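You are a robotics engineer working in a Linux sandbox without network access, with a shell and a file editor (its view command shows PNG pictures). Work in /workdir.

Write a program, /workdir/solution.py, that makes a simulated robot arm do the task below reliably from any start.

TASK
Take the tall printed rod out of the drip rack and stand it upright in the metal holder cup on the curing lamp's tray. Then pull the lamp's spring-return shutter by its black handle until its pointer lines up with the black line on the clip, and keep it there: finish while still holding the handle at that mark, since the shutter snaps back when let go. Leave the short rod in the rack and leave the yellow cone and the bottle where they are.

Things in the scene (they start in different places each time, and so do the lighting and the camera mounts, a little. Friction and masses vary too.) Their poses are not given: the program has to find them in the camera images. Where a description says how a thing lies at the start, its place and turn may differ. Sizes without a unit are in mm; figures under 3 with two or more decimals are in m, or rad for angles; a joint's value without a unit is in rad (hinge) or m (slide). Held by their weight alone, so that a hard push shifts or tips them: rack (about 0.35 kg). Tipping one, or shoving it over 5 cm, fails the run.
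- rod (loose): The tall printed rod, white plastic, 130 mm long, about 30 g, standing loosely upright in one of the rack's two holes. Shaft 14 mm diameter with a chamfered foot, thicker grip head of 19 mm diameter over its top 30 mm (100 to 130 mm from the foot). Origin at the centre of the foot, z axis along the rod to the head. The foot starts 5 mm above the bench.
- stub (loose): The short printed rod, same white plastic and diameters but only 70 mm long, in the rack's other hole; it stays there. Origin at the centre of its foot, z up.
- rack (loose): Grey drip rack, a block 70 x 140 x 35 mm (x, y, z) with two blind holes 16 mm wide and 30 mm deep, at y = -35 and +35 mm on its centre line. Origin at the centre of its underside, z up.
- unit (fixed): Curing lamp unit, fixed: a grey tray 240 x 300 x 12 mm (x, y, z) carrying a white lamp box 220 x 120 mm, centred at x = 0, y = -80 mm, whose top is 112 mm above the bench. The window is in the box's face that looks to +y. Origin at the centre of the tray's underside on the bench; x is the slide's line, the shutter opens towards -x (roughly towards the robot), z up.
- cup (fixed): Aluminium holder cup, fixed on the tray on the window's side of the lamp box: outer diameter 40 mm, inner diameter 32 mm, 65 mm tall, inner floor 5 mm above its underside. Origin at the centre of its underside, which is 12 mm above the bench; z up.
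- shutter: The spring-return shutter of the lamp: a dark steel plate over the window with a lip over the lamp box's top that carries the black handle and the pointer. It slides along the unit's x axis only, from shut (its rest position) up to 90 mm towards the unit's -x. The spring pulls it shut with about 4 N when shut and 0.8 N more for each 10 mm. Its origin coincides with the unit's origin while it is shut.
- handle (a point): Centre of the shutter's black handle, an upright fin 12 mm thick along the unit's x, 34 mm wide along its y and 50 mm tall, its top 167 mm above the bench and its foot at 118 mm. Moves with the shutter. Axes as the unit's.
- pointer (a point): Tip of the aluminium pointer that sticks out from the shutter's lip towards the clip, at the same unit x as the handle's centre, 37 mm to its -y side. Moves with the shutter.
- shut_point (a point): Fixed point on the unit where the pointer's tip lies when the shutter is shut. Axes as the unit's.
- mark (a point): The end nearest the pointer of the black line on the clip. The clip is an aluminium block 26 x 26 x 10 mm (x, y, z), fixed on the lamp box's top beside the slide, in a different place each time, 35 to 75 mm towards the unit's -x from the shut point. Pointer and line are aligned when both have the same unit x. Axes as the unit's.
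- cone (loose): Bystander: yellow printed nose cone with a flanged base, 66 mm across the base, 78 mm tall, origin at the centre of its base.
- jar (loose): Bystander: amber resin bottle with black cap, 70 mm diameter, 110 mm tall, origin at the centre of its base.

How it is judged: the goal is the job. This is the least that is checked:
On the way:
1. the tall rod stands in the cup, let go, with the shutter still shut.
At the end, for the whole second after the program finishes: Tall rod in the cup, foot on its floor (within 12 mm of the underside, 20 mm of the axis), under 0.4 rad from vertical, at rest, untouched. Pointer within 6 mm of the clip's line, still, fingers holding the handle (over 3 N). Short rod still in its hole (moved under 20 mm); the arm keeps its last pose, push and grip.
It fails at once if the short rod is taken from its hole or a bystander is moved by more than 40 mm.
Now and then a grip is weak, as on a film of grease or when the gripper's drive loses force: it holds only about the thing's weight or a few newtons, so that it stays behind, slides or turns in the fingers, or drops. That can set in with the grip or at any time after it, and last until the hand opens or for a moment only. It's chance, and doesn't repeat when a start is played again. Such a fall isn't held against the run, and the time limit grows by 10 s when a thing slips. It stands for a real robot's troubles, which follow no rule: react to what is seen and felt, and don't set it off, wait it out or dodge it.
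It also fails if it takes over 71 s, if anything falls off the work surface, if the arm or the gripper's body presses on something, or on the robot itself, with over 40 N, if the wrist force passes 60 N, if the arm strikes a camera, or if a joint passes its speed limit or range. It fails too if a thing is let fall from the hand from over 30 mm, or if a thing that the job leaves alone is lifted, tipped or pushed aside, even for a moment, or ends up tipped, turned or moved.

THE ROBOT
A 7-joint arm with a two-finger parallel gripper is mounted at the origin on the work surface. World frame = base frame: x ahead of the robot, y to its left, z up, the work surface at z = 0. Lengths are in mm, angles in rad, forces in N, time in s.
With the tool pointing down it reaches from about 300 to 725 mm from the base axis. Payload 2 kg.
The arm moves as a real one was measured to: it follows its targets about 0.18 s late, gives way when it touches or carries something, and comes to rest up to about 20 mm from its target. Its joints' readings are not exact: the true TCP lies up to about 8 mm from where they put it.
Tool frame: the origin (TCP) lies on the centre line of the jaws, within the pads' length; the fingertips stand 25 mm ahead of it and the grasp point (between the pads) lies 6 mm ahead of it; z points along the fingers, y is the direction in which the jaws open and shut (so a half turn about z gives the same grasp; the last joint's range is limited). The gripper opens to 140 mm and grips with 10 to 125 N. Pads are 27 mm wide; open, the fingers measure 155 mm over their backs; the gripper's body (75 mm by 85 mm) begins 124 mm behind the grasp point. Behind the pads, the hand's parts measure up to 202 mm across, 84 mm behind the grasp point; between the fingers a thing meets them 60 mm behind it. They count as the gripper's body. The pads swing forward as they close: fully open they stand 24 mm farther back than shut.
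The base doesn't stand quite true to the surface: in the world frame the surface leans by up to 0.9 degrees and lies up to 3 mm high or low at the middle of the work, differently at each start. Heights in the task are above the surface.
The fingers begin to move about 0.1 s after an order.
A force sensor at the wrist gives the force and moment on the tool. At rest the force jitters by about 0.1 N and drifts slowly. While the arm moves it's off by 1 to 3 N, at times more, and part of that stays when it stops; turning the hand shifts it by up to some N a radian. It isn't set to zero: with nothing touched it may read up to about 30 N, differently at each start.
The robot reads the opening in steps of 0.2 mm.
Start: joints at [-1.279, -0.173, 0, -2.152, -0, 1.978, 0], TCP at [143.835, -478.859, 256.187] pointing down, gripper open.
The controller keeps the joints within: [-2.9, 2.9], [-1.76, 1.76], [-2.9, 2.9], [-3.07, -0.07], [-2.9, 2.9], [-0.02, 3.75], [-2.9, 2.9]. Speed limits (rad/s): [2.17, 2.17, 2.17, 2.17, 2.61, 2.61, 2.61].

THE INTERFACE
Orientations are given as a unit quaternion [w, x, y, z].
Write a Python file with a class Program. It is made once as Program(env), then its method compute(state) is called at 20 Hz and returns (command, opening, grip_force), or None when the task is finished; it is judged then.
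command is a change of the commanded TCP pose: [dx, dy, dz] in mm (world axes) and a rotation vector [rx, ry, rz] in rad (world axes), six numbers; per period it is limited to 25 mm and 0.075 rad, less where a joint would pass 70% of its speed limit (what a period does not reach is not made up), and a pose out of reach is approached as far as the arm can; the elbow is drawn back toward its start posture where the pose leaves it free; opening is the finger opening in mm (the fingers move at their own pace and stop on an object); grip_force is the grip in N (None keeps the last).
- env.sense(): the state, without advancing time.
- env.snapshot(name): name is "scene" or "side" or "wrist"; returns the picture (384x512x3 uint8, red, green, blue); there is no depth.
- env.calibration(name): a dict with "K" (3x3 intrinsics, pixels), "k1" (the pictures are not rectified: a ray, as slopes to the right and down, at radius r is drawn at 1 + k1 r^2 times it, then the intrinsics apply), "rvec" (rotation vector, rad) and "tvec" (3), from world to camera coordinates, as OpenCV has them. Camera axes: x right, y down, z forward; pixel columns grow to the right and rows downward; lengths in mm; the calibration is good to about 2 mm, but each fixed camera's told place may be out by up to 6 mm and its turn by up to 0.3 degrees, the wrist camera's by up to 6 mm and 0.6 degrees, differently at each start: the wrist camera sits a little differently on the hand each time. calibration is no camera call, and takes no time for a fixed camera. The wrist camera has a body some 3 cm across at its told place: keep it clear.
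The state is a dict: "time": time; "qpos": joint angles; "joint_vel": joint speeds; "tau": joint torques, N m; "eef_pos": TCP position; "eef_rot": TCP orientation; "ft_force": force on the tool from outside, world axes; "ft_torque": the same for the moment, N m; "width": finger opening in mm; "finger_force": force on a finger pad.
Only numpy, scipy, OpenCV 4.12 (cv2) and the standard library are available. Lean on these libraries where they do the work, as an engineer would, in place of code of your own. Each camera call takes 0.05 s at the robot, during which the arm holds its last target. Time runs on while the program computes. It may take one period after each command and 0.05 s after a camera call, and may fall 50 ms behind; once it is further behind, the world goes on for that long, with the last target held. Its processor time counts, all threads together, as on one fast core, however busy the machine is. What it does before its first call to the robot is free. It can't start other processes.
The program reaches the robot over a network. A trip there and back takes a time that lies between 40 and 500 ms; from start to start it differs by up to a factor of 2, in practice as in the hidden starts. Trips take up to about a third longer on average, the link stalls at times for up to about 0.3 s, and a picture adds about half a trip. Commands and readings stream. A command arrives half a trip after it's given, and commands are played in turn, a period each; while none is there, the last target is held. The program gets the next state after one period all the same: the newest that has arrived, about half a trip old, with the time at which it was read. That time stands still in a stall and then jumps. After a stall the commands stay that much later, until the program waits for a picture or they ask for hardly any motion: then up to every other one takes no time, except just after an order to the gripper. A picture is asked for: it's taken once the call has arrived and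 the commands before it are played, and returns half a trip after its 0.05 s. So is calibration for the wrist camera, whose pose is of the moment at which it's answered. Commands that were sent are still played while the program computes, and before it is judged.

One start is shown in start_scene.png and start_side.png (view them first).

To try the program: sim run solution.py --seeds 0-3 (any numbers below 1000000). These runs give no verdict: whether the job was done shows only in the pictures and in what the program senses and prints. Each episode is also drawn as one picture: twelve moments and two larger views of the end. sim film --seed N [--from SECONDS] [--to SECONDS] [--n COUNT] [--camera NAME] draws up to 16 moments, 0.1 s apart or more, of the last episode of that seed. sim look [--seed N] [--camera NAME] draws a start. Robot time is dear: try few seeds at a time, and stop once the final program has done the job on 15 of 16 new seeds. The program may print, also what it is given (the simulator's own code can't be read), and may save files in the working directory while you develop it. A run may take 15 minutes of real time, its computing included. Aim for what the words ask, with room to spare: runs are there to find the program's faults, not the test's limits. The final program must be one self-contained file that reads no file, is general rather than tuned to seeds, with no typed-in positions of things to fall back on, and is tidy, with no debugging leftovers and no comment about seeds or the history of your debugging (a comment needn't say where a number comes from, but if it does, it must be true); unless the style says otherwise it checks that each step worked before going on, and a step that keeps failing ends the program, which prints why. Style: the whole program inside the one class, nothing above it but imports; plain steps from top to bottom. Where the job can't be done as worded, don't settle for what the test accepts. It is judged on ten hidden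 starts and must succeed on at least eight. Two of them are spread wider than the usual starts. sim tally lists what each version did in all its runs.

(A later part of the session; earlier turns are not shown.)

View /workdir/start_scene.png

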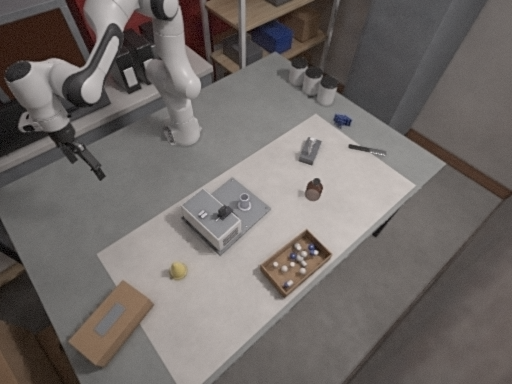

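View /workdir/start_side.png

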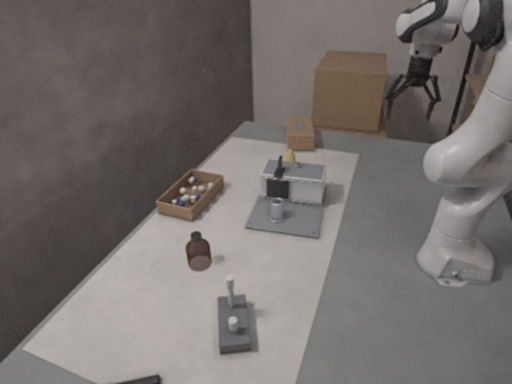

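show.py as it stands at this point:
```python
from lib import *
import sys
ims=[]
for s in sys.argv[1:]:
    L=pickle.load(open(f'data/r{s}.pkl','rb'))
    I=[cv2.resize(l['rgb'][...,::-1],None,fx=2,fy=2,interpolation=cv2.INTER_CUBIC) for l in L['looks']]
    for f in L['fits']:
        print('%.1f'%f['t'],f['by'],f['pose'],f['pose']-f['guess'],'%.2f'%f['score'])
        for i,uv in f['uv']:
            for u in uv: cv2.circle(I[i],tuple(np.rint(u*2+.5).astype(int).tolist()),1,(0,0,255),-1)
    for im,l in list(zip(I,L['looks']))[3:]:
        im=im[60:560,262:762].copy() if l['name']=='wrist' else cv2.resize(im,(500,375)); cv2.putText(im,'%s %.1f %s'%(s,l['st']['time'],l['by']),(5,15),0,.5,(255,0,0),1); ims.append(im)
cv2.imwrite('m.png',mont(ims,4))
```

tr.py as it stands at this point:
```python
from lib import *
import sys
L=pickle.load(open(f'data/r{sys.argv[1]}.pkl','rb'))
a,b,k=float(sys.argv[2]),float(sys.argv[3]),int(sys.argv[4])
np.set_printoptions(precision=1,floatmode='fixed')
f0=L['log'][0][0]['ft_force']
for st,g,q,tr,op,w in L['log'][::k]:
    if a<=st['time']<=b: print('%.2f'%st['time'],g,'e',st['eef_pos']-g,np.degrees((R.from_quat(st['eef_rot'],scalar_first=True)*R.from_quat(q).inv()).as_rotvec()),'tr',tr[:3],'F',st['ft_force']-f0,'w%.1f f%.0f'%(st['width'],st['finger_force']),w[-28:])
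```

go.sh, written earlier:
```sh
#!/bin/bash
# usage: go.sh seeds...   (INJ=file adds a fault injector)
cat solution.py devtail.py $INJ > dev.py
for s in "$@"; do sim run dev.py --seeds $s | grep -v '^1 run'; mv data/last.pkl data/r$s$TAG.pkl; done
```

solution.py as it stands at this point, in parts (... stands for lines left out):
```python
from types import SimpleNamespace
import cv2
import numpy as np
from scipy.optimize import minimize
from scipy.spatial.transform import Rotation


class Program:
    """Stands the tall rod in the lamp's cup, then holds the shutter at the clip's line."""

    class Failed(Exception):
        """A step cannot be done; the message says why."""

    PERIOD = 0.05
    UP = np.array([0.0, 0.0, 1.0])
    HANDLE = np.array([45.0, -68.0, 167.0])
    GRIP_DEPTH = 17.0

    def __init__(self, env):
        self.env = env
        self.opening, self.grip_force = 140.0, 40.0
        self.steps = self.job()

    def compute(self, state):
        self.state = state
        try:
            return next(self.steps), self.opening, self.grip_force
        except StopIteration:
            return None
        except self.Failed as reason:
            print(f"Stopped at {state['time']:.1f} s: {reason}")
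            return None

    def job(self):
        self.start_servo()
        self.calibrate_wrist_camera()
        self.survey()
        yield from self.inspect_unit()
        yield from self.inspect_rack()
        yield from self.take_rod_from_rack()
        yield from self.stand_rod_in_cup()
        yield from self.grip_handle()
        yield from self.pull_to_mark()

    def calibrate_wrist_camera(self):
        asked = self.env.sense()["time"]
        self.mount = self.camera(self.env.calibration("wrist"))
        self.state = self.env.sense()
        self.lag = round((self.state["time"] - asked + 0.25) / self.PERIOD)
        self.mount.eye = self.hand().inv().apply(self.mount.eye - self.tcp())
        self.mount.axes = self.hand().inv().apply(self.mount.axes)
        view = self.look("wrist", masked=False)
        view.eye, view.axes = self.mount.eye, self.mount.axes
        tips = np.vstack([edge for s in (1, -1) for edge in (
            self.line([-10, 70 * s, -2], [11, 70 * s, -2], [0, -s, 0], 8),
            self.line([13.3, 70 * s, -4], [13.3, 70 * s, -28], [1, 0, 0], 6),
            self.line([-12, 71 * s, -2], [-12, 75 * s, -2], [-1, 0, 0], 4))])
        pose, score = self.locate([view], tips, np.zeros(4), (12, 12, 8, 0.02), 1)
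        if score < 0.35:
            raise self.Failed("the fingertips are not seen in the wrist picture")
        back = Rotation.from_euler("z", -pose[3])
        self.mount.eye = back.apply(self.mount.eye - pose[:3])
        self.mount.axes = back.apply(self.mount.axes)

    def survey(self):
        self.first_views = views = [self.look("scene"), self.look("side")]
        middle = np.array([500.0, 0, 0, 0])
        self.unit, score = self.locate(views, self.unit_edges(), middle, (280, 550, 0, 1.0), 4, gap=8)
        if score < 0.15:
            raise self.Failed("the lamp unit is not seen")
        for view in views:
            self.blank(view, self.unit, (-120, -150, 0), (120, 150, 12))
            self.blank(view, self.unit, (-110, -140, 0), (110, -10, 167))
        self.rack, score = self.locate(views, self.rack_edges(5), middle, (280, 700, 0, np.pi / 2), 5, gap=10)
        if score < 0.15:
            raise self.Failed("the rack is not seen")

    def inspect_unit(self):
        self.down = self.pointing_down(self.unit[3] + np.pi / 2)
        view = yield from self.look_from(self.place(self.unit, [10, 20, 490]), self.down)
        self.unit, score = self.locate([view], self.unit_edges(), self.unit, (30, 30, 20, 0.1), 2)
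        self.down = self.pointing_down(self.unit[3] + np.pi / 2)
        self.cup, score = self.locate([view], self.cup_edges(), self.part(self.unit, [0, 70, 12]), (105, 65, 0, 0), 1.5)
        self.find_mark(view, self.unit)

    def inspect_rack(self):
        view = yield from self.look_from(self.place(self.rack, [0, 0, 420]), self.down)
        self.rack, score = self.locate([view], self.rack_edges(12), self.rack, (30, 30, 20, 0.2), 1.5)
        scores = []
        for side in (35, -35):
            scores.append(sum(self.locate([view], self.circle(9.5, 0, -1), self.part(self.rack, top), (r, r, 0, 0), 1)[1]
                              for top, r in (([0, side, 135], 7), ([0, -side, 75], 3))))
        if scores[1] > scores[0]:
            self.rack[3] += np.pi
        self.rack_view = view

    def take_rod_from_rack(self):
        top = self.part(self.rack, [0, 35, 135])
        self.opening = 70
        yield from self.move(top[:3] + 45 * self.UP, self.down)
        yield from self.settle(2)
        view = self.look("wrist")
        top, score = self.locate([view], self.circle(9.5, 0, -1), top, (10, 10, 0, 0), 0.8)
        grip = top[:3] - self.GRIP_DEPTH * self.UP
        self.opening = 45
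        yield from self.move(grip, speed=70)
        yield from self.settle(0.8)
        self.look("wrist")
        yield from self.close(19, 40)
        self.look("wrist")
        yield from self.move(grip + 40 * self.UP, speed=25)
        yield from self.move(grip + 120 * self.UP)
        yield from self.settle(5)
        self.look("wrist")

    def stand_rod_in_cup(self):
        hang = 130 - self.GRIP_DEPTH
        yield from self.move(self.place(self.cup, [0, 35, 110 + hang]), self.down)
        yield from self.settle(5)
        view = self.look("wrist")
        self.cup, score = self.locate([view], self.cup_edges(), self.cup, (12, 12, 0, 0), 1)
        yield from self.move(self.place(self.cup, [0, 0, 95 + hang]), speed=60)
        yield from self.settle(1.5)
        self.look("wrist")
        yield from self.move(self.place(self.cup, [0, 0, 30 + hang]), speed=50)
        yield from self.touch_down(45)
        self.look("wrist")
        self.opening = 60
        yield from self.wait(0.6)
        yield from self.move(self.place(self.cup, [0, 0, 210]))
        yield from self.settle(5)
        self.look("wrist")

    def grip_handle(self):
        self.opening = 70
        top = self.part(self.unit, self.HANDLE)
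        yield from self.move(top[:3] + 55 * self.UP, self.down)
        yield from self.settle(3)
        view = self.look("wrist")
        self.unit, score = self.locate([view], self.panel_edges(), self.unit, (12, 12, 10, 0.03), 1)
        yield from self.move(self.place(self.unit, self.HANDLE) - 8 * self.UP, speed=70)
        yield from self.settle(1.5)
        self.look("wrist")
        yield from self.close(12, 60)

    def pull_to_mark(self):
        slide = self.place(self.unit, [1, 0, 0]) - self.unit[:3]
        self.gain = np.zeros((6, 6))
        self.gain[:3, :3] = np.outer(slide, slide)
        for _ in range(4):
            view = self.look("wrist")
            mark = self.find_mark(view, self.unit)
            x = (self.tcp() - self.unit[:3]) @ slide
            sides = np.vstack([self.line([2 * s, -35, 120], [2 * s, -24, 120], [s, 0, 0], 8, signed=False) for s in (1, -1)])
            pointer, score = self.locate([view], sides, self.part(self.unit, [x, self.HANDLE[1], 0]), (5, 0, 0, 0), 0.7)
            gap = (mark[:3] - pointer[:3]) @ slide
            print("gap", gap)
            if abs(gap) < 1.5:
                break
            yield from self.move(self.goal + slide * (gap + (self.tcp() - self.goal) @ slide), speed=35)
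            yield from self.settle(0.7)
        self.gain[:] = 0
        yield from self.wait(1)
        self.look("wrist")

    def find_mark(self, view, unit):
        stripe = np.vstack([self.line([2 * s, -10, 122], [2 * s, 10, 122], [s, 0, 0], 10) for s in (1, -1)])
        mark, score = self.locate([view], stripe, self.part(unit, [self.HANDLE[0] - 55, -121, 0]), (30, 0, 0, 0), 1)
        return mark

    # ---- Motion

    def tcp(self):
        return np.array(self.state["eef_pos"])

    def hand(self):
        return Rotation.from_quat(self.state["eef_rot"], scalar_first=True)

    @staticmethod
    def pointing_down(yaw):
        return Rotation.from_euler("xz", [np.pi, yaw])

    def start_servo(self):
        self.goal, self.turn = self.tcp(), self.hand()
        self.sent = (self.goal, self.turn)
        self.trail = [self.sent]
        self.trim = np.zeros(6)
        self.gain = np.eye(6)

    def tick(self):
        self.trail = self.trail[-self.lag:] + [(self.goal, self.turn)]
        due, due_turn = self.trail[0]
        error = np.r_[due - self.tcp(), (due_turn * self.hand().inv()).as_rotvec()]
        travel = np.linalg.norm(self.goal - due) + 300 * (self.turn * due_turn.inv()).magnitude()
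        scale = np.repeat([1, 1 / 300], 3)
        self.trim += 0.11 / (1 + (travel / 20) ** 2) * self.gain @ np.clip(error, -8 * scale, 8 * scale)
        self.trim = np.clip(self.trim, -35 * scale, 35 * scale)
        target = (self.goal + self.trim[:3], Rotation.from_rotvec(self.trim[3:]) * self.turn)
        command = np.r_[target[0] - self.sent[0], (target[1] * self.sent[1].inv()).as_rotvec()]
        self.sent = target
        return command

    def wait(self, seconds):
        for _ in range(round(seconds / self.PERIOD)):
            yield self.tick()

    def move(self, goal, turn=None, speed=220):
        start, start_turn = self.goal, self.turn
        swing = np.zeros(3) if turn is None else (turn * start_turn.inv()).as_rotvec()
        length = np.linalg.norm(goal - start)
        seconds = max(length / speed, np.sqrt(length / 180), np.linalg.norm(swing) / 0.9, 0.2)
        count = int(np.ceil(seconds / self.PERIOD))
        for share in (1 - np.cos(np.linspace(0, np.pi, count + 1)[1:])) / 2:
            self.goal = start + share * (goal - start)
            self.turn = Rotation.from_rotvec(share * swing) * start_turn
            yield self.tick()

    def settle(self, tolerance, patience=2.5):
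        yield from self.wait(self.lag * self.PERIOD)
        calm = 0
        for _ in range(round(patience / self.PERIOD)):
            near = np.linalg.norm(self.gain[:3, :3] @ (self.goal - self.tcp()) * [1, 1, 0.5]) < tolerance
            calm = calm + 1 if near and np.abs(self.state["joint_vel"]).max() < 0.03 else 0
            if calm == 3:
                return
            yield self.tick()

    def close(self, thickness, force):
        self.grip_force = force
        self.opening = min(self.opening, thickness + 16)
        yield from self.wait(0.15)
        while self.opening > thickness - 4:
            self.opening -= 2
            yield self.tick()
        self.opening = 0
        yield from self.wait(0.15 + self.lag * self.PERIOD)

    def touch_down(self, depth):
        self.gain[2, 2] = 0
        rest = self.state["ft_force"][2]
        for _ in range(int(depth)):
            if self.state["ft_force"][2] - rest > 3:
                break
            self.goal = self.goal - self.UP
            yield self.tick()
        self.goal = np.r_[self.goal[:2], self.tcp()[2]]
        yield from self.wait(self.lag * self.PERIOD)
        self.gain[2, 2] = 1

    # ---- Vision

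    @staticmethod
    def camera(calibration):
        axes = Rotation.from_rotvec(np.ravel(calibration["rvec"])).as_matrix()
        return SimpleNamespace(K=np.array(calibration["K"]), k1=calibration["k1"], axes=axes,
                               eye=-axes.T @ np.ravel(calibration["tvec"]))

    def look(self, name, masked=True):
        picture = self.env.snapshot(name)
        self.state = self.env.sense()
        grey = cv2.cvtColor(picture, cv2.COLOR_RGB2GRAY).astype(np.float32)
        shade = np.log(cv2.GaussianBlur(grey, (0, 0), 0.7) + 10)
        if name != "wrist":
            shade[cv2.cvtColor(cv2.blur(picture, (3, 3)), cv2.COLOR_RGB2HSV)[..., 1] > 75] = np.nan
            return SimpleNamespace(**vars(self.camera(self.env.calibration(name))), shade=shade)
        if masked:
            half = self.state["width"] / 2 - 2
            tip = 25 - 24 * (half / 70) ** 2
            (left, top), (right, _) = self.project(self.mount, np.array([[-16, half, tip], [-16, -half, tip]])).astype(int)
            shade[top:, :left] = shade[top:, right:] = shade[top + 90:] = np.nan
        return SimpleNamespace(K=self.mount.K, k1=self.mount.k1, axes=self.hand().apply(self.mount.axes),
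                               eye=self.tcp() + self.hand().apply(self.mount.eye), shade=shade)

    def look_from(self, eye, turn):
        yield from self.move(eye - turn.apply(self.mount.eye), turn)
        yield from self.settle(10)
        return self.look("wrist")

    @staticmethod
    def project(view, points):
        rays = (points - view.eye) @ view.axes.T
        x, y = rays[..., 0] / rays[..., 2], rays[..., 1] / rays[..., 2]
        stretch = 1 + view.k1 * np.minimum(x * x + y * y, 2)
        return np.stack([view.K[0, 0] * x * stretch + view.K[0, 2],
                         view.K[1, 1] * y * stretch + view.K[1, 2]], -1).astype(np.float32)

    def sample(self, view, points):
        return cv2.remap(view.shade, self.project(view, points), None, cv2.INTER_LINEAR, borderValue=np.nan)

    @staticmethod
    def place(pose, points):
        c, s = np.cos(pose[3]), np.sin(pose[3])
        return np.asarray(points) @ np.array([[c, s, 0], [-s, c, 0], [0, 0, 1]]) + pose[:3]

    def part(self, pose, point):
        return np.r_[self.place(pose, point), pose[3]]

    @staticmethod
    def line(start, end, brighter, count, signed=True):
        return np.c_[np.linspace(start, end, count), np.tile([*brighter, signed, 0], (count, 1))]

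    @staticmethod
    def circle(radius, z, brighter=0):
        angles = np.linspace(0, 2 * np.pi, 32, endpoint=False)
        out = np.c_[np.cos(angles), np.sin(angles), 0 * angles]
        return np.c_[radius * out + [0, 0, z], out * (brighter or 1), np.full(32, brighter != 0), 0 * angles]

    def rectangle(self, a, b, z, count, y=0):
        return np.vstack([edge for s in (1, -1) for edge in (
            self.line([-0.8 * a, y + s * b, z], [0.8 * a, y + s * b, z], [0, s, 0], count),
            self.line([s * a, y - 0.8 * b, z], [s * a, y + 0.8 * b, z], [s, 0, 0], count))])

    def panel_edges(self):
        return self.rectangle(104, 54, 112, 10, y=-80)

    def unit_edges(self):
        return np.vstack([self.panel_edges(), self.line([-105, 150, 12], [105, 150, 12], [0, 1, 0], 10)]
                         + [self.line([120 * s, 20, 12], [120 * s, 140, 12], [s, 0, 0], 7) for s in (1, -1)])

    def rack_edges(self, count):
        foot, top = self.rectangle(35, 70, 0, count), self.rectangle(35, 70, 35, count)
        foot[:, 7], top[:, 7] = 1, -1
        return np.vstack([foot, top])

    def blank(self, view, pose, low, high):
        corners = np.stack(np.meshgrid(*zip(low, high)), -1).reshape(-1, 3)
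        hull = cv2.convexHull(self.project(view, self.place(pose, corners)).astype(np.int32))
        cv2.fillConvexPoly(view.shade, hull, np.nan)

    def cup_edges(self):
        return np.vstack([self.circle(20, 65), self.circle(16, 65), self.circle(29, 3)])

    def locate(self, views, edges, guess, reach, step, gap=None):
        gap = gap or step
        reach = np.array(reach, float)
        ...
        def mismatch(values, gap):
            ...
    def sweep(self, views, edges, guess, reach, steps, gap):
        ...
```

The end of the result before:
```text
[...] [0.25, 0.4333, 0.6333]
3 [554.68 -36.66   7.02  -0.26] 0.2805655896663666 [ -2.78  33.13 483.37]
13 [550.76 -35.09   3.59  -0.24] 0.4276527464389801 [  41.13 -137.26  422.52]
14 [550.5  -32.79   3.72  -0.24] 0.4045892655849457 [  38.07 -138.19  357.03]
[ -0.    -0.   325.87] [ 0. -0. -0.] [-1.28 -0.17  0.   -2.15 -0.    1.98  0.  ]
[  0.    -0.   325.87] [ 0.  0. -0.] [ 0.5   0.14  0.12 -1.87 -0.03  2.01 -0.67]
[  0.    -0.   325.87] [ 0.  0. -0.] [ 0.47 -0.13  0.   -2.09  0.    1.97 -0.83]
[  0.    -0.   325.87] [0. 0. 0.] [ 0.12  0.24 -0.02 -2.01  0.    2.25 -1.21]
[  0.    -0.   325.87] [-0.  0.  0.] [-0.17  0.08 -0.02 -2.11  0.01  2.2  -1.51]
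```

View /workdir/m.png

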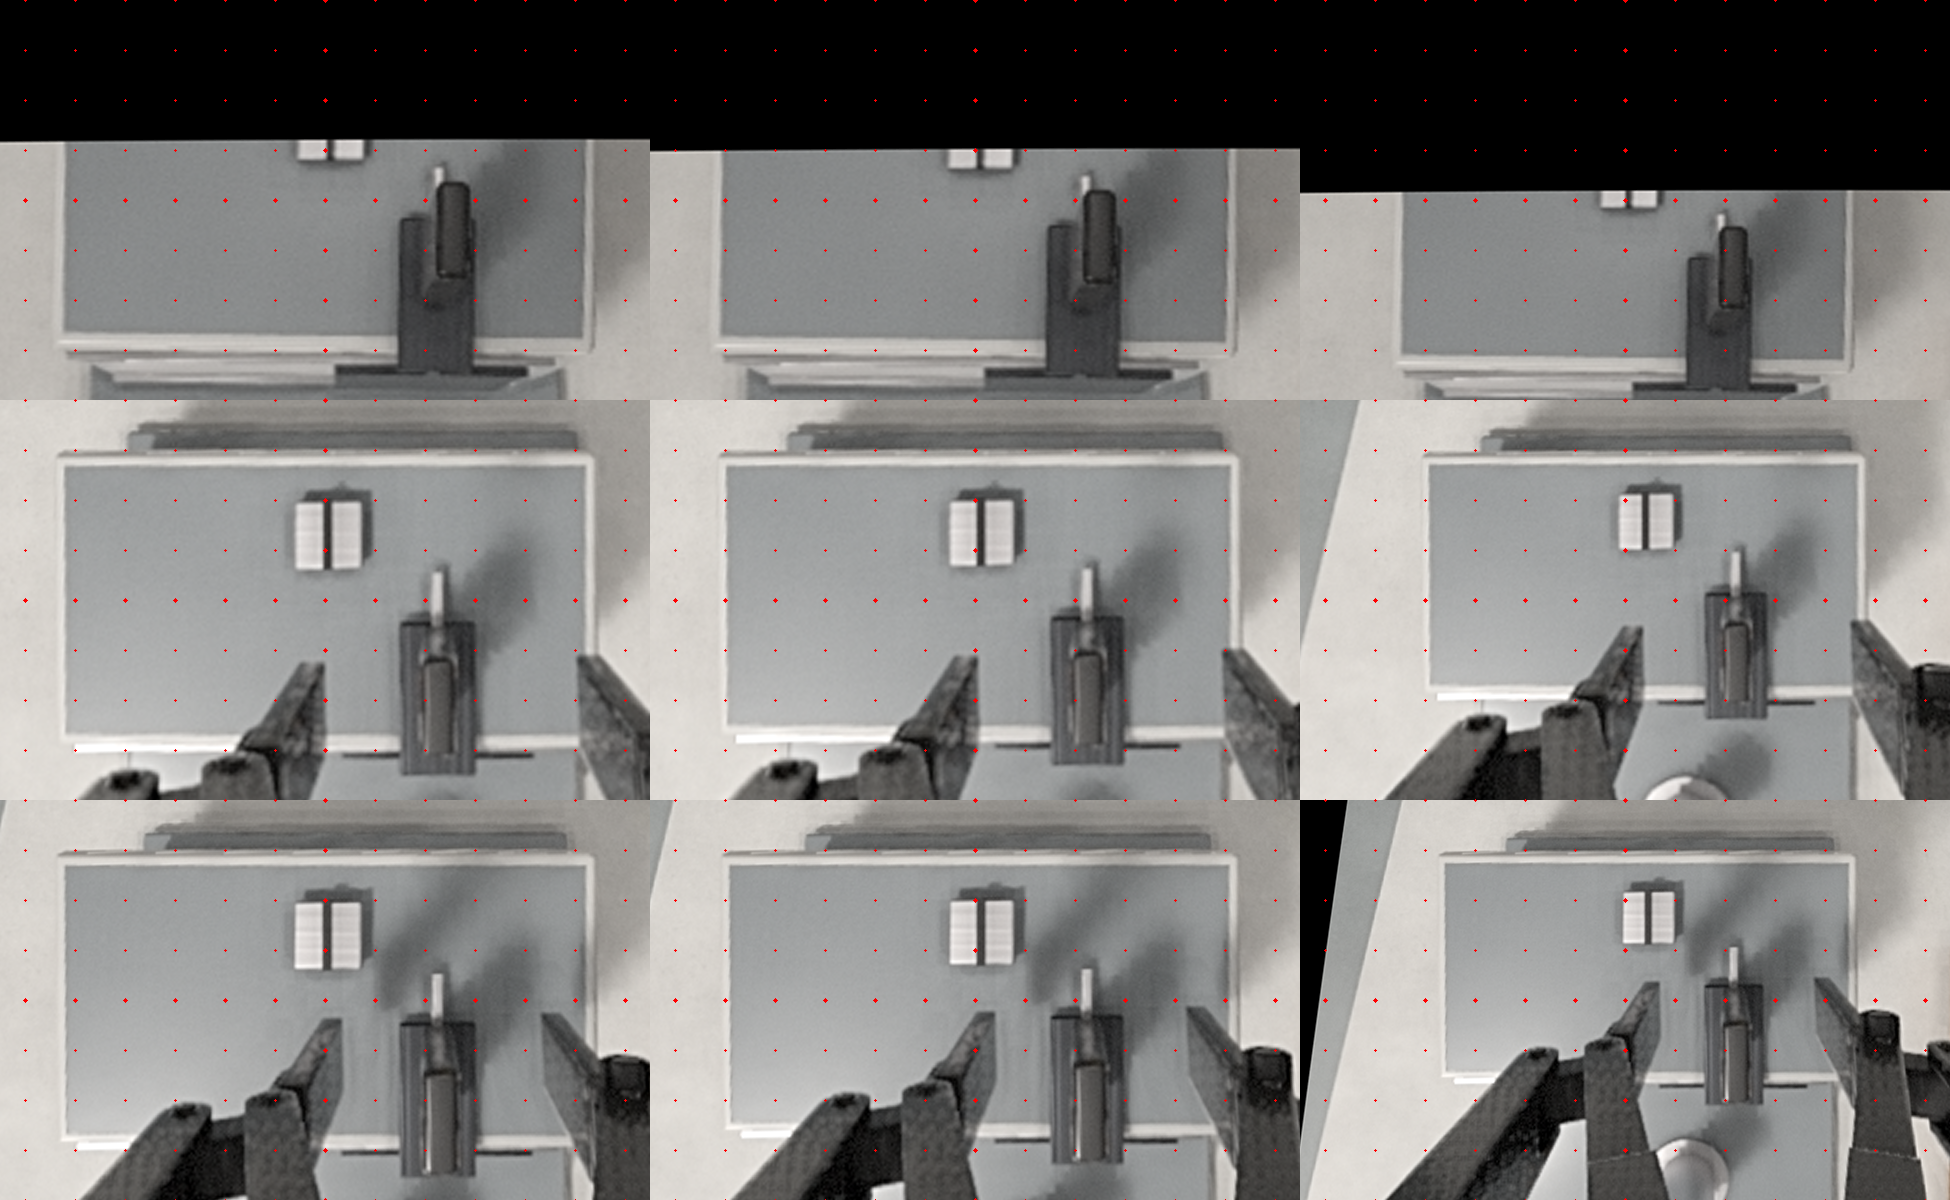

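```bash
cd /workdir; python3 - <<'E'
s=open('solution.py').read()
head=s[:s.index("    class Failed")]
vision=s[s.index("    # ---- Vision"):]
body='''    class Failed(Exception):
        """The job cannot go on; the message says why."""

    class Mishap(Exception):
        """A step went wrong and may be tried again."""

    PERIOD = 0.05
    TRIES = 4
    UP = np.array([0.0, 0.0, 1.0])
    HANDLE_TOP = np.array([45.0, -55.0, 167.0])
    GRIP_DEPTH = 17.0

    def __init__(self, env):
        self.env = env
        self.opening, self.grip_force = 140.0, 40.0
        self.trip = 0.5
        self.steps = self.job()

    def compute(self, state):
        self.state = state
        try:
            return next(self.steps), self.opening, self.grip_force
        except StopIteration:
            return None
        except self.Failed as reason:
            self.say(f"stopped: {reason}")
            return None

    def say(self, text):
        print(f"{self.state['time']:.1f} s: {text}")

    def job(self):
        self.start_servo()
        self.calibrate_wrist_camera()
        self.fixed_views = [self.look("scene"), self.look("side")]
        yield from self.find_unit()
        yield from self.find_rack()

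        for _ in range(self.TRIES):
            try:
                yield from self.take_rod_from_rack()
                yield from self.stand_rod_in_cup()
            except self.Mishap as mishap:
                self.say(mishap)
            yield from self.let_go()
            if self.left_rack and (yield from self.rod_is_in_cup()):
                break
        else:
            raise self.Failed("the rod could not be stood in the cup")

        for _ in range(self.TRIES):
            try:
                yield from self.grip_handle()
                yield from self.pull_to_mark()
                return
            except self.Mishap as mishap:
                self.say(mishap)
            yield from self.move(self.shut, speed=60)
            yield from self.wait(self.lag())
            yield from self.let_go()
        raise self.Failed("the shutter could not be held at the mark")

    def calibrate_wrist_camera(self):
        self.mount = self.camera(self.env.calibration("wrist"))
        self.mount.eye = self.hand().inv().apply(self.mount.eye - self.tcp())
        self.mount.axes = self.hand().inv().apply(self.mount.axes)
        view = self.look("wrist", masked=False)
        view.eye, view.axes = self.mount.eye, self.mount.axes
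        tips = np.vstack([edge for s in (1, -1) for edge in (
            self.line([-10, 70 * s, -2], [11, 70 * s, -2], [0, -s, 0], 8),
            self.line([13.3, 70 * s, -4], [13.3, 70 * s, -28], [1, 0, 0], 6),
            self.line([-12, 71 * s, -2], [-12, 75 * s, -2], [-1, 0, 0], 4))])
        pose, score = self.locate([view], tips, np.zeros(4), (12, 12, 8, 0.02), 1)
        if score < 0.35:
            raise self.Failed("the fingertips are not seen in the wrist picture")
        back = Rotation.from_euler("z", -pose[3])
        self.mount.eye = back.apply(self.mount.eye - pose[:3])
        self.mount.axes = back.apply(self.mount.axes)

    def find_unit(self):
        rough, score = self.locate(self.fixed_views, self.unit_edges(), [500, 0, 0, 0], (280, 550, 0, 1.0), 4, gap=8)
        if score < 0.15:
            raise self.Failed("the lamp unit is not seen")
        view = yield from self.look_from(self.place(rough, [10, -15, 490]), rough[3] + np.pi / 2)
        self.unit, score = self.locate([view], self.unit_edges(), rough, (45, 45, 20, 0.15), 2)
        if score < 0.2:
            raise self.Failed("the wrist camera does not see the lamp unit")
        self.yaw = self.unit[3] + np.pi / 2
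        self.cup, score = self.locate([view], self.cup_edges(), self.part(self.unit, [0, 70, 12]), (105, 65, 0, 0), 1.5)
        if score < 0.25:
            raise self.Failed("the cup is not seen on the tray")
        for view in self.fixed_views:
            self.blank(view, self.unit, (-120, -150, 0), (120, 150, 12))
            self.blank(view, self.unit, (-110, -140, 0), (110, -10, 167))

    def find_rack(self):
        for _ in range(self.TRIES):
            rough, _ = self.locate(self.fixed_views, self.rack_edges(5), [500, 0, 0, 0], (260, 650, 0, np.pi / 2), 5, gap=10)
            if 280 < np.hypot(*rough[:2]) < 760:
                view = yield from self.look_from(rough[:3] + 440 * self.UP, self.yaw)
                rack, score = self.locate([view], self.rack_edges(12), rough, (40, 40, 0, 0.35), 1.2)
                fits = []
                for side in (35, -35):
                    tall, seen_tall = self.find_rod_top(view, self.part(rack, [0, side, 135]), 9)
                    short, seen_short = self.find_rod_top(view, self.part(rack, [0, -side, 75]), 7)
                    fits.append((seen_tall + seen_short, tall))
                seen, top = max(fits, key=lambda fit: fit[0])
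                if score > 0.25 and seen > 0.6:
                    self.rack, self.rod_top, self.rack_eye = rack, top, view.eye
                    return
            for view in self.fixed_views:
                self.blank(view, rough, (-45, -80, 0), (45, 80, 40))
        raise self.Failed("the rack with its two rods is not seen")

    def find_rod_top(self, view, guess, reach):
        return self.locate([view], self.circle(9.5, 0, -1), guess, (reach, reach, 0, 0), 0.8)

    def take_rod_from_rack(self):
        self.left_rack = False
        self.opening = 70
        yield from self.move(self.rod_top[:3] + 55 * self.UP, self.yaw, 0)
        yield from self.settle(6)
        view = self.look("wrist")
        top, score = self.find_rod_top(view, self.rod_top, 14)
        if score < 0.3:
            raise self.Failed("the rod is not in the rack")
        if self.rack_eye is not None:
            top[:3] = self.crossing(view.eye, top[:3], self.rack_eye, self.rod_top[:3])
            self.say(f"top {top}")
            self.rack_eye = None
        self.rod_top = top
        grip = top[:3] - self.GRIP_DEPTH * self.UP
        self.opening = 50
        yield from self.move(grip, speed=70)
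        yield from self.settle(3)
        top, score = self.find_rod_top(self.look("wrist"), top, 5)
        if score > 0.25:
            grip = top[:3] - self.GRIP_DEPTH * self.UP
        self.opening = 36
        yield from self.move(grip)
        yield from self.settle((2.5, 1.0, 4))
        yield from self.close(19, 40)
        self.foot = np.array([0, 0, 130 - self.GRIP_DEPTH])
        yield from self.move(grip + 45 * self.UP, speed=35)
        self.check_grip(19, "rod")
        self.left_rack = True
        yield from self.move(grip + 125 * self.UP)

    def stand_rod_in_cup(self):
        hang = self.foot[2]
        self.check_grip(19, "rod")
        yield from self.move(self.place(self.cup, [0, 35, 115 + hang]))
        yield from self.settle(8)
        self.check_grip(19, "rod")
        view = self.look("wrist")
        self.cup, score = self.locate([view], self.cup_edges(), self.cup, (12, 12, 0, 0), 1)
        yield from self.move(self.place(self.cup, [0, 0, 100 + hang]), speed=60)
        yield from self.settle((2.5, 2.5, 6))
        self.look("wrist")
        touched = yield from self.lower(self.cup[2] + 5 + hang, 12)
        self.say(f"touched {touched} {self.tcp()[2] - self.cup[2] - 5 - hang:.1f}")
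        self.look("wrist")

    def let_go(self):
        self.opening = 60
        yield from self.wait(0.2 + self.lag())
        self.gain = np.eye(6)
        yield from self.move(np.r_[self.goal[:2], max(self.goal[2], 225)])

    def rod_is_in_cup(self):
        side = np.copysign(110, (self.cup[:3] - self.unit[:3]) @ self.heading(self.unit[3]))
        view = yield from self.look_from(self.place(self.cup, [side, 0, 420]), self.yaw)
        _, score = self.find_rod_top(view, self.part(self.cup, [0, 0, 133]), 32)
        return score > 0.3

    def grip_handle(self):
        self.opening = 70
        yield from self.move(self.place(self.unit, self.HANDLE_TOP) + 55 * self.UP, self.yaw, 0)
        yield from self.settle(6)
        view = self.look("wrist")
        self.unit, score = self.locate([view], self.panel_edges(), self.unit, (14, 14, 10, 0.04), 1)
        top, score = self.locate([view], self.handle_edges(), self.part(self.unit, self.HANDLE_TOP), (10, 6, 0, 0), 0.8)
        self.shut = top[:3] - 8 * self.UP
        self.opening = 50
        yield from self.move(self.shut, self.unit[3] + np.pi / 2, speed=70)
        self.opening = 30
        yield from self.settle((3, 1.5, 4))
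        yield from self.close(12, 60)

    def pull_to_mark(self):
        slide = self.heading(self.unit[3])
        self.gain = np.zeros((6, 6))
        for _ in range(6):
            gap = self.gap_to_mark()
            self.check_grip(12, "handle", firm=True)
            if abs(gap) < 1.5:
                self.say(f"done: the pointer is {abs(gap):.1f} mm from the line")
                return
            self.gain[:3, :3] = np.outer(slide, slide)
            yield from self.move(self.goal[:3] + slide * (gap + (self.tcp() - self.goal[:3]) @ slide), speed=35)
            yield from self.settle(1.0, 3)
            self.gain[:] = 0
            yield from self.wait(0.2 + self.lag())

    def gap_to_mark(self):
        view = self.look("wrist")
        unit, _ = self.locate([view], self.panel_edges(), self.unit, (8, 8, 8, 0.03), 1)
        slide = self.heading(unit[3])
        mark, seen_mark = self.locate([view], self.clip_edges(), self.part(unit, [self.HANDLE_TOP[0] - 55, -107, 122]), (32, 3, 0, 0), 0.8)
        held_at = [(self.tcp() - unit[:3]) @ slide, self.HANDLE_TOP[1] - 37, 121]
        pointer, seen_pointer = self.locate([view], self.pointer_edges(), self.part(unit, held_at), (4, 0, 0, 0), 0.6)
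        if seen_mark < 0.3:
            raise self.Mishap("the clip's line is not seen")
        self.say(f"gap {(mark[:3] - pointer[:3]) @ slide:.1f}")
        return (mark[:3] - pointer[:3]) @ slide

    # ---- Gripper

    def close(self, thickness, force):
        self.grip_force = force
        while self.opening > thickness - 4:
            self.opening -= 2
            yield self.tick()
        self.opening = 0
        yield from self.wait(0.1 + self.lag())
        self.check_grip(thickness, "thing", firm=True)

    def check_grip(self, thickness, name, firm=False):
        if not thickness - 7 < self.state["width"] < thickness + 5:
            raise self.Mishap(f"the {name} is not between the fingers")
        if firm and self.state["finger_force"] < self.grip_force / 2:
            raise self.Mishap(f"the grip on the {name} is weak")

    # ---- Motion

    def tcp(self):
        return np.array(self.state["eef_pos"])

    def hand(self):
        return Rotation.from_quat(self.state["eef_rot"], scalar_first=True)

    def lag(self):
        return 0.25 + 1.2 * self.trip

    @staticmethod
    def attitude(yaw, pitch):
        return Rotation.from_euler("xyz", [np.pi, pitch, yaw])

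    @staticmethod
    def heading(yaw):
        return np.array([np.cos(yaw), np.sin(yaw), 0])

    def start_servo(self):
        self.goal = np.r_[self.tcp(), self.hand().as_euler("xyz")[2], 0]
        self.sent = (self.tcp(), self.hand())
        self.trim = np.zeros(6)
        self.gain = np.eye(6)
        self.trail = [(self.goal, self.trim)]
        self.read_at = None

    def tick(self):
        self.trail = self.trail[-round(self.lag() / self.PERIOD):]
        due, due_trim = self.trail[0]
        if self.state["time"] != self.read_at:
            self.read_at = self.state["time"]
            error = np.r_[due[:3] - self.tcp(), (self.attitude(*due[3:]) * self.hand().inv()).as_rotvec()]
            error -= self.trim - due_trim
            per_mm = np.repeat([1, 1 / 300], 3)
            travel = np.linalg.norm((self.goal - due) / per_mm[:5])
            change = 0.17 / (1 + (travel / 15) ** 2) * self.gain @ np.clip(error, -12 * per_mm, 12 * per_mm)
            self.trim = np.clip(self.trim + change, -40 * per_mm, 40 * per_mm)
        self.trail.append((self.goal, self.trim))
        target = (self.goal[:3] + self.trim[:3], Rotation.from_rotvec(self.trim[3:]) * self.attitude(*self.goal[3:]))
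        command = np.r_[target[0] - self.sent[0], (target[1] * self.sent[1].inv()).as_rotvec()]
        self.sent = target
        return command

    def wait(self, seconds):
        for _ in range(round(seconds / self.PERIOD)):
            yield self.tick()

    def move(self, point, yaw=None, pitch=None, speed=220):
        start = self.goal
        change = np.r_[point, start[3] if yaw is None else yaw, start[4] if pitch is None else pitch] - start
        length = np.linalg.norm(change[:3])
        seconds = max(length / speed, np.sqrt(length / 180), np.linalg.norm(change[3:]) / 0.9, self.PERIOD)
        count = int(np.ceil(seconds / self.PERIOD))
        for share in (1 - np.cos(np.linspace(0, np.pi, count + 1)[1:])) / 2:
            self.goal = start + share * change
            yield self.tick()

    def settle(self, tolerance, patience=2.5):
        yield from self.wait(self.lag() - 0.1)
        recent = []
        for _ in range(round(patience / self.PERIOD)):
            if self.state["time"] != self.read_at:
                recent = recent[-3:] + [self.tcp()]
            error = self.hand().inv().apply(self.gain[:3, :3] @ (self.goal[:3] - self.tcp()))
            if len(recent) == 4 and np.ptp(recent, axis=0).max() < 0.7 and np.all(abs(error) < tolerance):
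                return
            yield self.tick()

    def lower(self, height, beyond):
        self.gain[2, 2] = 0
        rest = self.state["ft_force"][2]
        touched = False
        while not touched and self.tcp()[2] > height - beyond and self.goal[2] > height - beyond - 15:
            speed = 45 if self.goal[2] > height + 12 else 18
            self.goal = self.goal - [0, 0, speed * self.PERIOD, 0, 0]
            yield self.tick()
            touched = self.state["ft_force"][2] - rest > 3.5
        self.goal = np.r_[self.goal[:2], self.tcp()[2] + 1, self.goal[3:]]
        yield from self.wait(0.2)
        return touched

'''
def rep(a,b):
    global vision
    assert a in vision,a
    vision=vision.replace(a,b)
rep('''        picture = self.env.snapshot(name)
        self.state = self.env.sense()
''','''        asked = self.env.sense()["time"]
        picture = self.env.snapshot(name)
        self.state = self.env.sense()
        self.trip = min(self.trip, max((self.state["time"] - asked - 0.05) / 1.5, 0.04))
''')
rep('''    def look_from(self, eye, turn):
        yield from self.move(eye - turn.apply(self.mount.eye), turn)
        yield from self.settle(10)
''','''    def look_from(self, eye, yaw):
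        yield from self.move(eye - self.attitude(yaw, 0).apply(self.mount.eye), yaw, 0)
        yield from self.settle(15)
''')
rep('''    def cup_edges(self):''','''    def handle_edges(self):
        return np.vstack([self.line([15 * s, -14, -49], [15 * s, 22, -49], [s, 0, 0], 10) for s in (1, -1)]
                         + [self.line([6 * s, -18, -49], [13 * s, -18, -49], [0, -1, 0], 4) for s in (1, -1)]
                         + [self.line([6 * s, -14, 0], [6 * s, 14, 0], [s, 0, 0], 6, False) for s in (1, -1)])

    def clip_edges(self):
        return np.vstack([edge for s in (1, -1) for edge in (
            self.line([1.7 * s, -11, 0], [1.7 * s, 11, 0], [s, 0, 0], 16),
            self.line([13 * s, -11, 0], [13 * s, 11, 0], [s, 0, 0], 4, False),
            self.line([-11, 13 * s, 0], [11, 13 * s, 0], [0, s, 0], 4, False))])

    def pointer_edges(self):
        return np.vstack([self.line([2 * s, 2, 0], [2 * s, 14, 0], [s, 0, 0], 12, False) for s in (1, -1)])

    @staticmethod
    def crossing(eye, point, other_eye, other_point):
        shares = np.linalg.lstsq(np.c_[point - eye, other_eye - other_point], other_eye - eye)[0]
        return eye + shares[0] * (point - eye)

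    def cup_edges(self):''')
open('solution.py','w').write(head+body+vision)
E
./go.sh 0 1; python3 show.py 0 1; python3 tr.py 1 9 60 4
```

View /workdir/m.png

```text
seed 0: stopped at 0.68 s: the program stopped with an error, or used up its computing time (0.68 s)
  peaks (forces smoothed over 0.04 s; joint_speed as a share of its limit): {'wrist_N': 0.06, 'joint_speed': 0.0}
  printed:
    Traceback (most recent call last):
      File "/workdir/dev.py", line 507, in compute
        s.L['log'].append((st, s.goal.copy(), s.turn.as_quat(), s.trim.copy(), s.opening, s.where))
                                              ^^^^^^
    AttributeError: 'Program' object has no attribute 'turn'
seed 1: stopped at 0.75 s: the program stopped with an error, or used up its computing time (0.75 s)
  peaks (forces smoothed over 0.04 s; joint_speed as a share of its limit): {'wrist_N': 0.05, 'joint_speed': 0.0}
  printed:
    Traceback (most recent call last):
      File "/workdir/dev.py", line 507, in compute
        s.L['log'].append((st, s.goal.copy(), s.turn.as_quat(), s.trim.copy(), s.opening, s.where))
                                              ^^^^^^
    AttributeError: 'Program' object has no attribute 'turn'
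0.2 calibrate_wrist_camera [ 2.25 -1.24 -1.4  -0.01] [ 2.25 -1.24 -1.4  -0.01] 0.77
0.6 survey [544.14 -20.65   0.    -0.26] [ 44.14 -20.65   0.    -0.26] 0.36
0.6 survey [464.92 276.81   0.    -0.39] [-35.08 276.81   0.    -0.39] 0.61
7.3 inspect_unit [554.85 -36.33   6.77  -0.27] [ 10.71 -15.68   6.77  -0.  ] 0.40
7.3 inspect_unit [590.39  55.49  18.77  -0.27] [17.05 24.31  0.    0.  ] 0.56
7.3 find_mark [ 484.32 -142.47    6.77   -0.27] [-28.94   7.92   0.     0.  ] 0.00
11.7 inspect_rack [473.44 268.4   16.44  -0.33] [ 8.53 -8.41 16.44  0.06] 0.48
11.7 <genexpr> [477.82 298.14 151.44  -0.33] [-6.8  -3.42  0.    0.  ] 0.24
11.7 <genexpr> [461.11 236.87  91.44  -0.33] [-1.15  1.63  0.    0.  ] 0.30
11.7 <genexpr> [460.66 239.3  151.44  -0.33] [-1.61  4.06  0.    0.  ] 0.62
11.7 <genexpr> [483.25 303.12  91.44  -0.33] [-1.38  1.56  0.    0.  ] 0.68
15.2 take_rod_from_rack [459.15 235.31 151.44   2.82] [-3.11  0.07  0.    0.  ] 0.55
25.3 stand_rod_in_cup [589.64  56.89  18.77  -0.27] [-0.74  1.4   0.    0.  ] 0.48
38.5 grip_handle [551.14 -35.12   3.57  -0.25] [-3.71  1.21 -3.2   0.02] 0.37
42.4 find_mark [ 537.74 -156.58    3.57   -0.25] [26.24 -6.71  0.    0.  ] 0.32
42.4 pull_to_mark [ 578.63 -112.33    3.57   -0.25] [ 1.77 -0.45  0.    0.  ] 0.17
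46.2 find_mark [ 536.77 -156.33    3.57   -0.25] [25.28 -6.46  0.    0.  ] 0.30
46.2 pull_to_mark [ 550.46 -105.13    3.57   -0.25] [ 2.92 -0.75  0.    0.  ] 0.48
mv: cannot stat 'data/last.pkl': No such file or directory
mv: cannot stat 'data/last.pkl': No such file or directory
Traceback (most recent call last):
  File "/workdir/show.py", line 5, in <module>
    L=pickle.load(open(f'data/r{s}.pkl','rb'))
                  ~~~~^^^^^^^^^^^^^^^^^^^^^^^
FileNotFoundError: [Errno 2] No such file or directory: 'data/r1.pkl'
Traceback (most recent call last):
  File "/workdir/tr.py", line 3, in <module>
    L=pickle.load(open(f'data/r{sys.argv[1]}.pkl','rb'))
                  ~~~~^^^^^^^^^^^^^^^^^^^^^^^^^^^^^^^^^
FileNotFoundError: [Errno 2] No such file or directory: 'data/r1.pkl'
```

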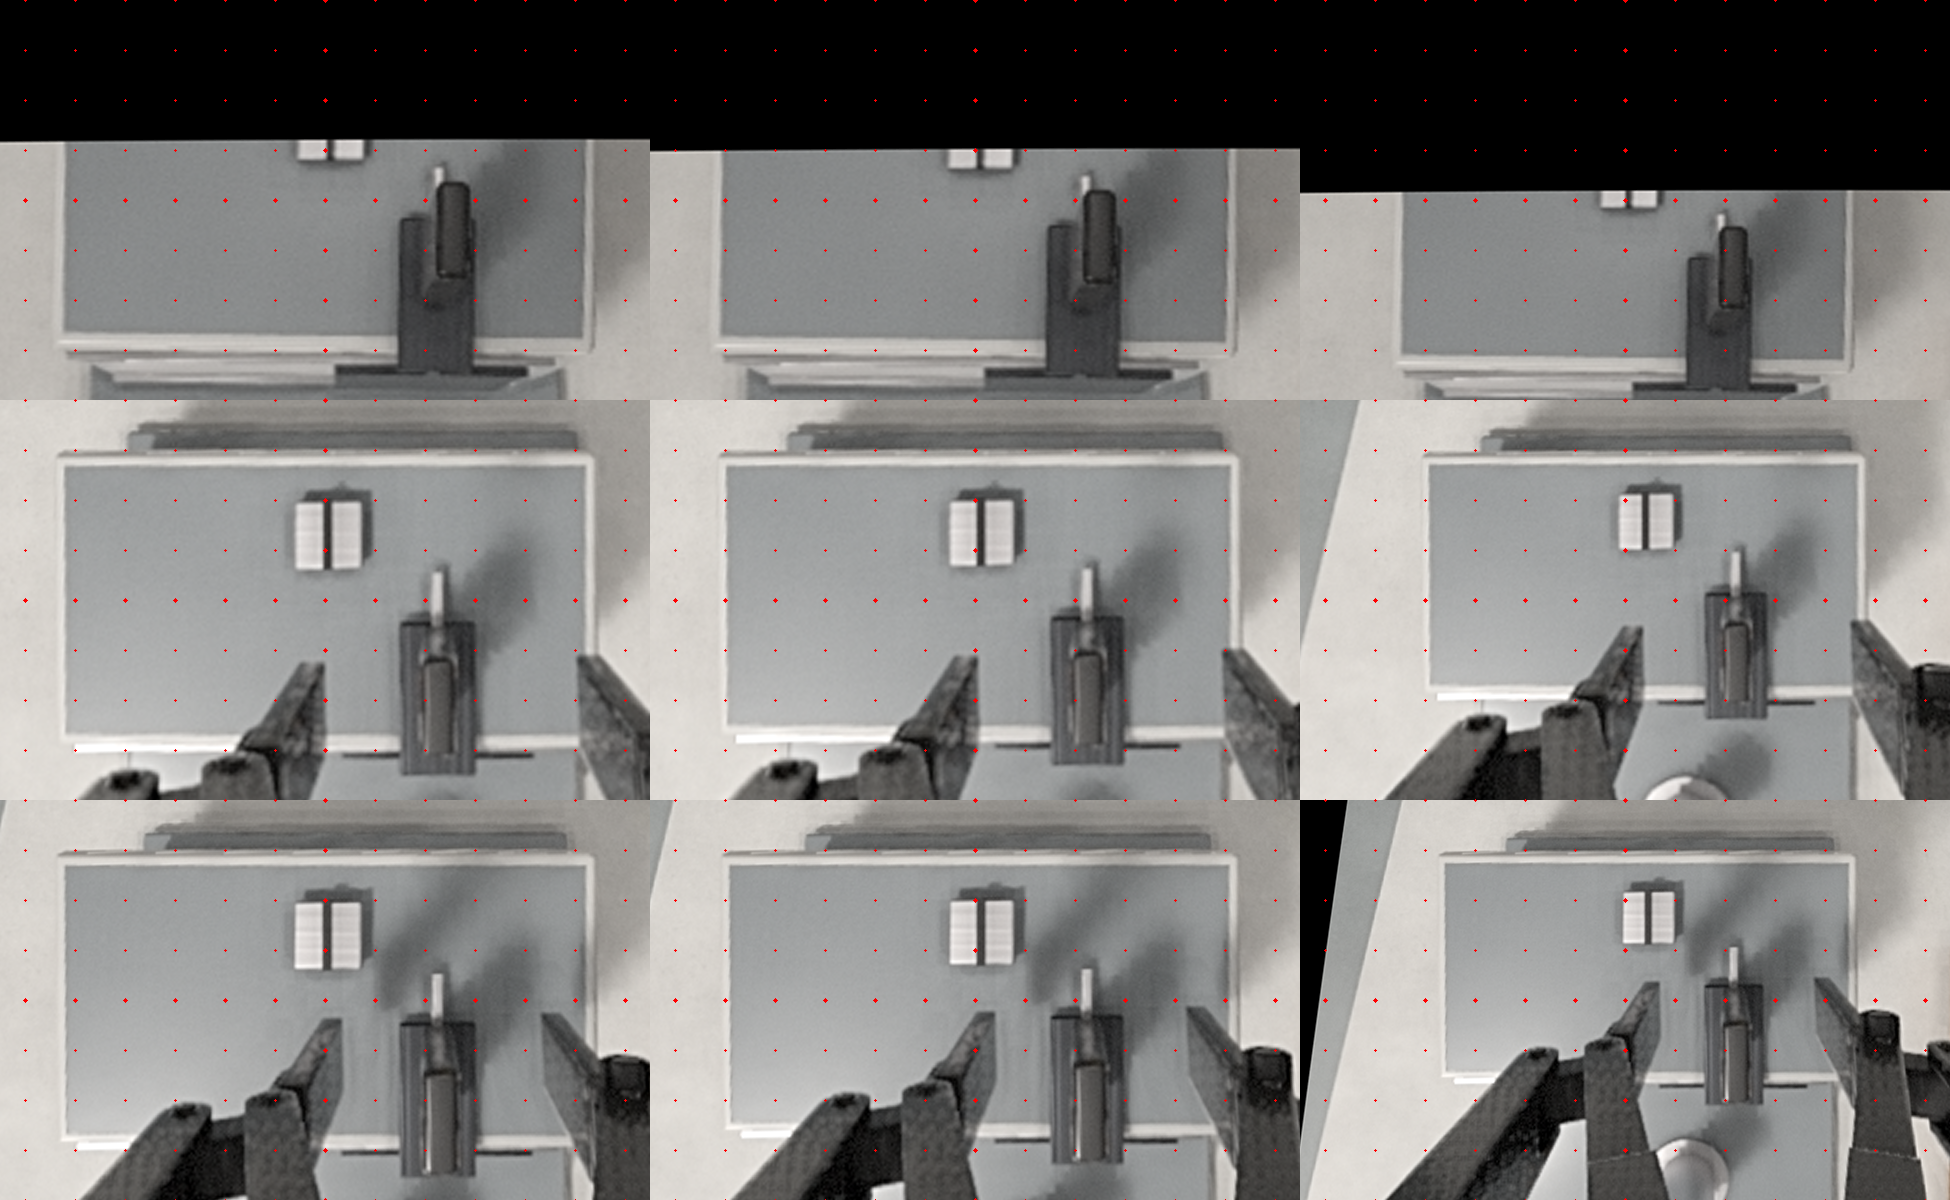

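```bash
cd /workdir; mv data/r0.pkl data/r0old.pkl; sed -i 's/s.goal.copy(), s.turn.as_quat()/s.goal[:3].copy(), s.attitude(*s.goal[3:]).as_quat()/' devtail.py; ./go.sh 1; python3 show.py 1; python3 tr.py 1 9 60 4
```

View /workdir/m.png

```text
seed 1: ran (12.2 s, 0.59 s of it while the program computed)
  peaks (forces smoothed over 0.04 s; joint_speed as a share of its limit): {'wrist_N': 1.32, 'joint_speed': 0.26}
  printed:
    10.8 s: stopped: the rod is not in the rack
seed 1 drawn, picture: /workdir/pics/film_28_1.png
0.3 calibrate_wrist_camera [ 1.76  4.15 -0.06 -0.  ] [ 1.76  4.15 -0.06 -0.  ] 0.75
0.7 find_unit [610.84  23.33   0.     0.21] [110.84  23.33   0.     0.21] 0.39
5.5 find_unit [615.04  12.95   3.57   0.22] [  4.2  -10.38   3.57   0.  ] 0.57
5.5 find_unit [611.45  89.17  15.57   0.22] [11.58  7.89  0.    0.  ] 0.56
5.5 find_rack [547.51 339.41   0.    -0.24] [ 47.51 339.41   0.    -0.24] 0.67
9.4 find_rack [555.41 328.76   0.    -0.28] [  7.9  -10.65   0.    -0.04] 0.39
9.4 find_rod_top [562.85 364.37 135.    -0.28] [-2.3  2.   0.   0. ] 0.47
9.4 find_rod_top [543.91 296.03  75.    -0.28] [-1.76  0.89  0.    0.  ] 0.57
9.4 find_rod_top [544.27 303.81 135.    -0.28] [-1.39  8.67  0.    0.  ] 0.39
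9.4 find_rod_top [563.49 365.54  75.    -0.28] [-1.66  3.17  0.    0.  ] 0.23
10.8 find_rod_top [561.02 365.77 135.    -0.28] [-1.83  1.4   0.    0.  ] 0.28
9.03 [542.9 407.2 241.4] e [ 0.5 -1.1  0.4] [-0.3  0.0 -0.3] tr [3.5 7.8 2.4] F [-0.5  0.6 -0.2] w139.9 f0 find_rack/look_from/settle
9.23 [543.2 406.5 240.6] e [0.2 0.5 1.0] [-0.2  0.0 -0.4] tr [3.3 7.7 2.3] F [-0.5  0.9  0.2] w139.9 f0 take_rod_from_rack/move
9.72 [549.4 393.3 224.8] e [-5.8 14.3 16.6] [-0.1 -0.0 -0.5] tr [3.2 7.5 2.3] F [-0.5  0.8  0.1] w139.9 f0 take_rod_from_rack/move
9.93 [558.5 373.6 201.1] e [-11.9  32.2  38.8] [-0.0 -0.2 -0.9] tr [3.1 7.5 2.4] F [-1.1  1.6  0.5] w94.8 f0 take_rod_from_rack/move
10.12 [562.8 364.4 190.0] e [-6.5 28.8 32.7] [-0.1 -0.5 -1.1] tr [2.8 7.5 2.4] F [0.1 1.1 1.1] w70.1 f0 take_rod_from_rack/move
10.32 [562.8 364.4 190.0] e [2.4 9.9 8.0] [-0.3 -0.3 -1.2] tr [1.6 7.4 3.0] F [ 0.8 -0.7 -0.3] w70.1 f0 ke_rod_from_rack/settle/wait
10.53 [562.8 364.4 190.0] e [ 4.2  2.4 -0.5] [-0.3  0.0 -1.2] tr [-0.1  6.6  3.3] F [-0.6  0.5 -0.3] w70.1 f0 take_rod_from_rack/settle
```

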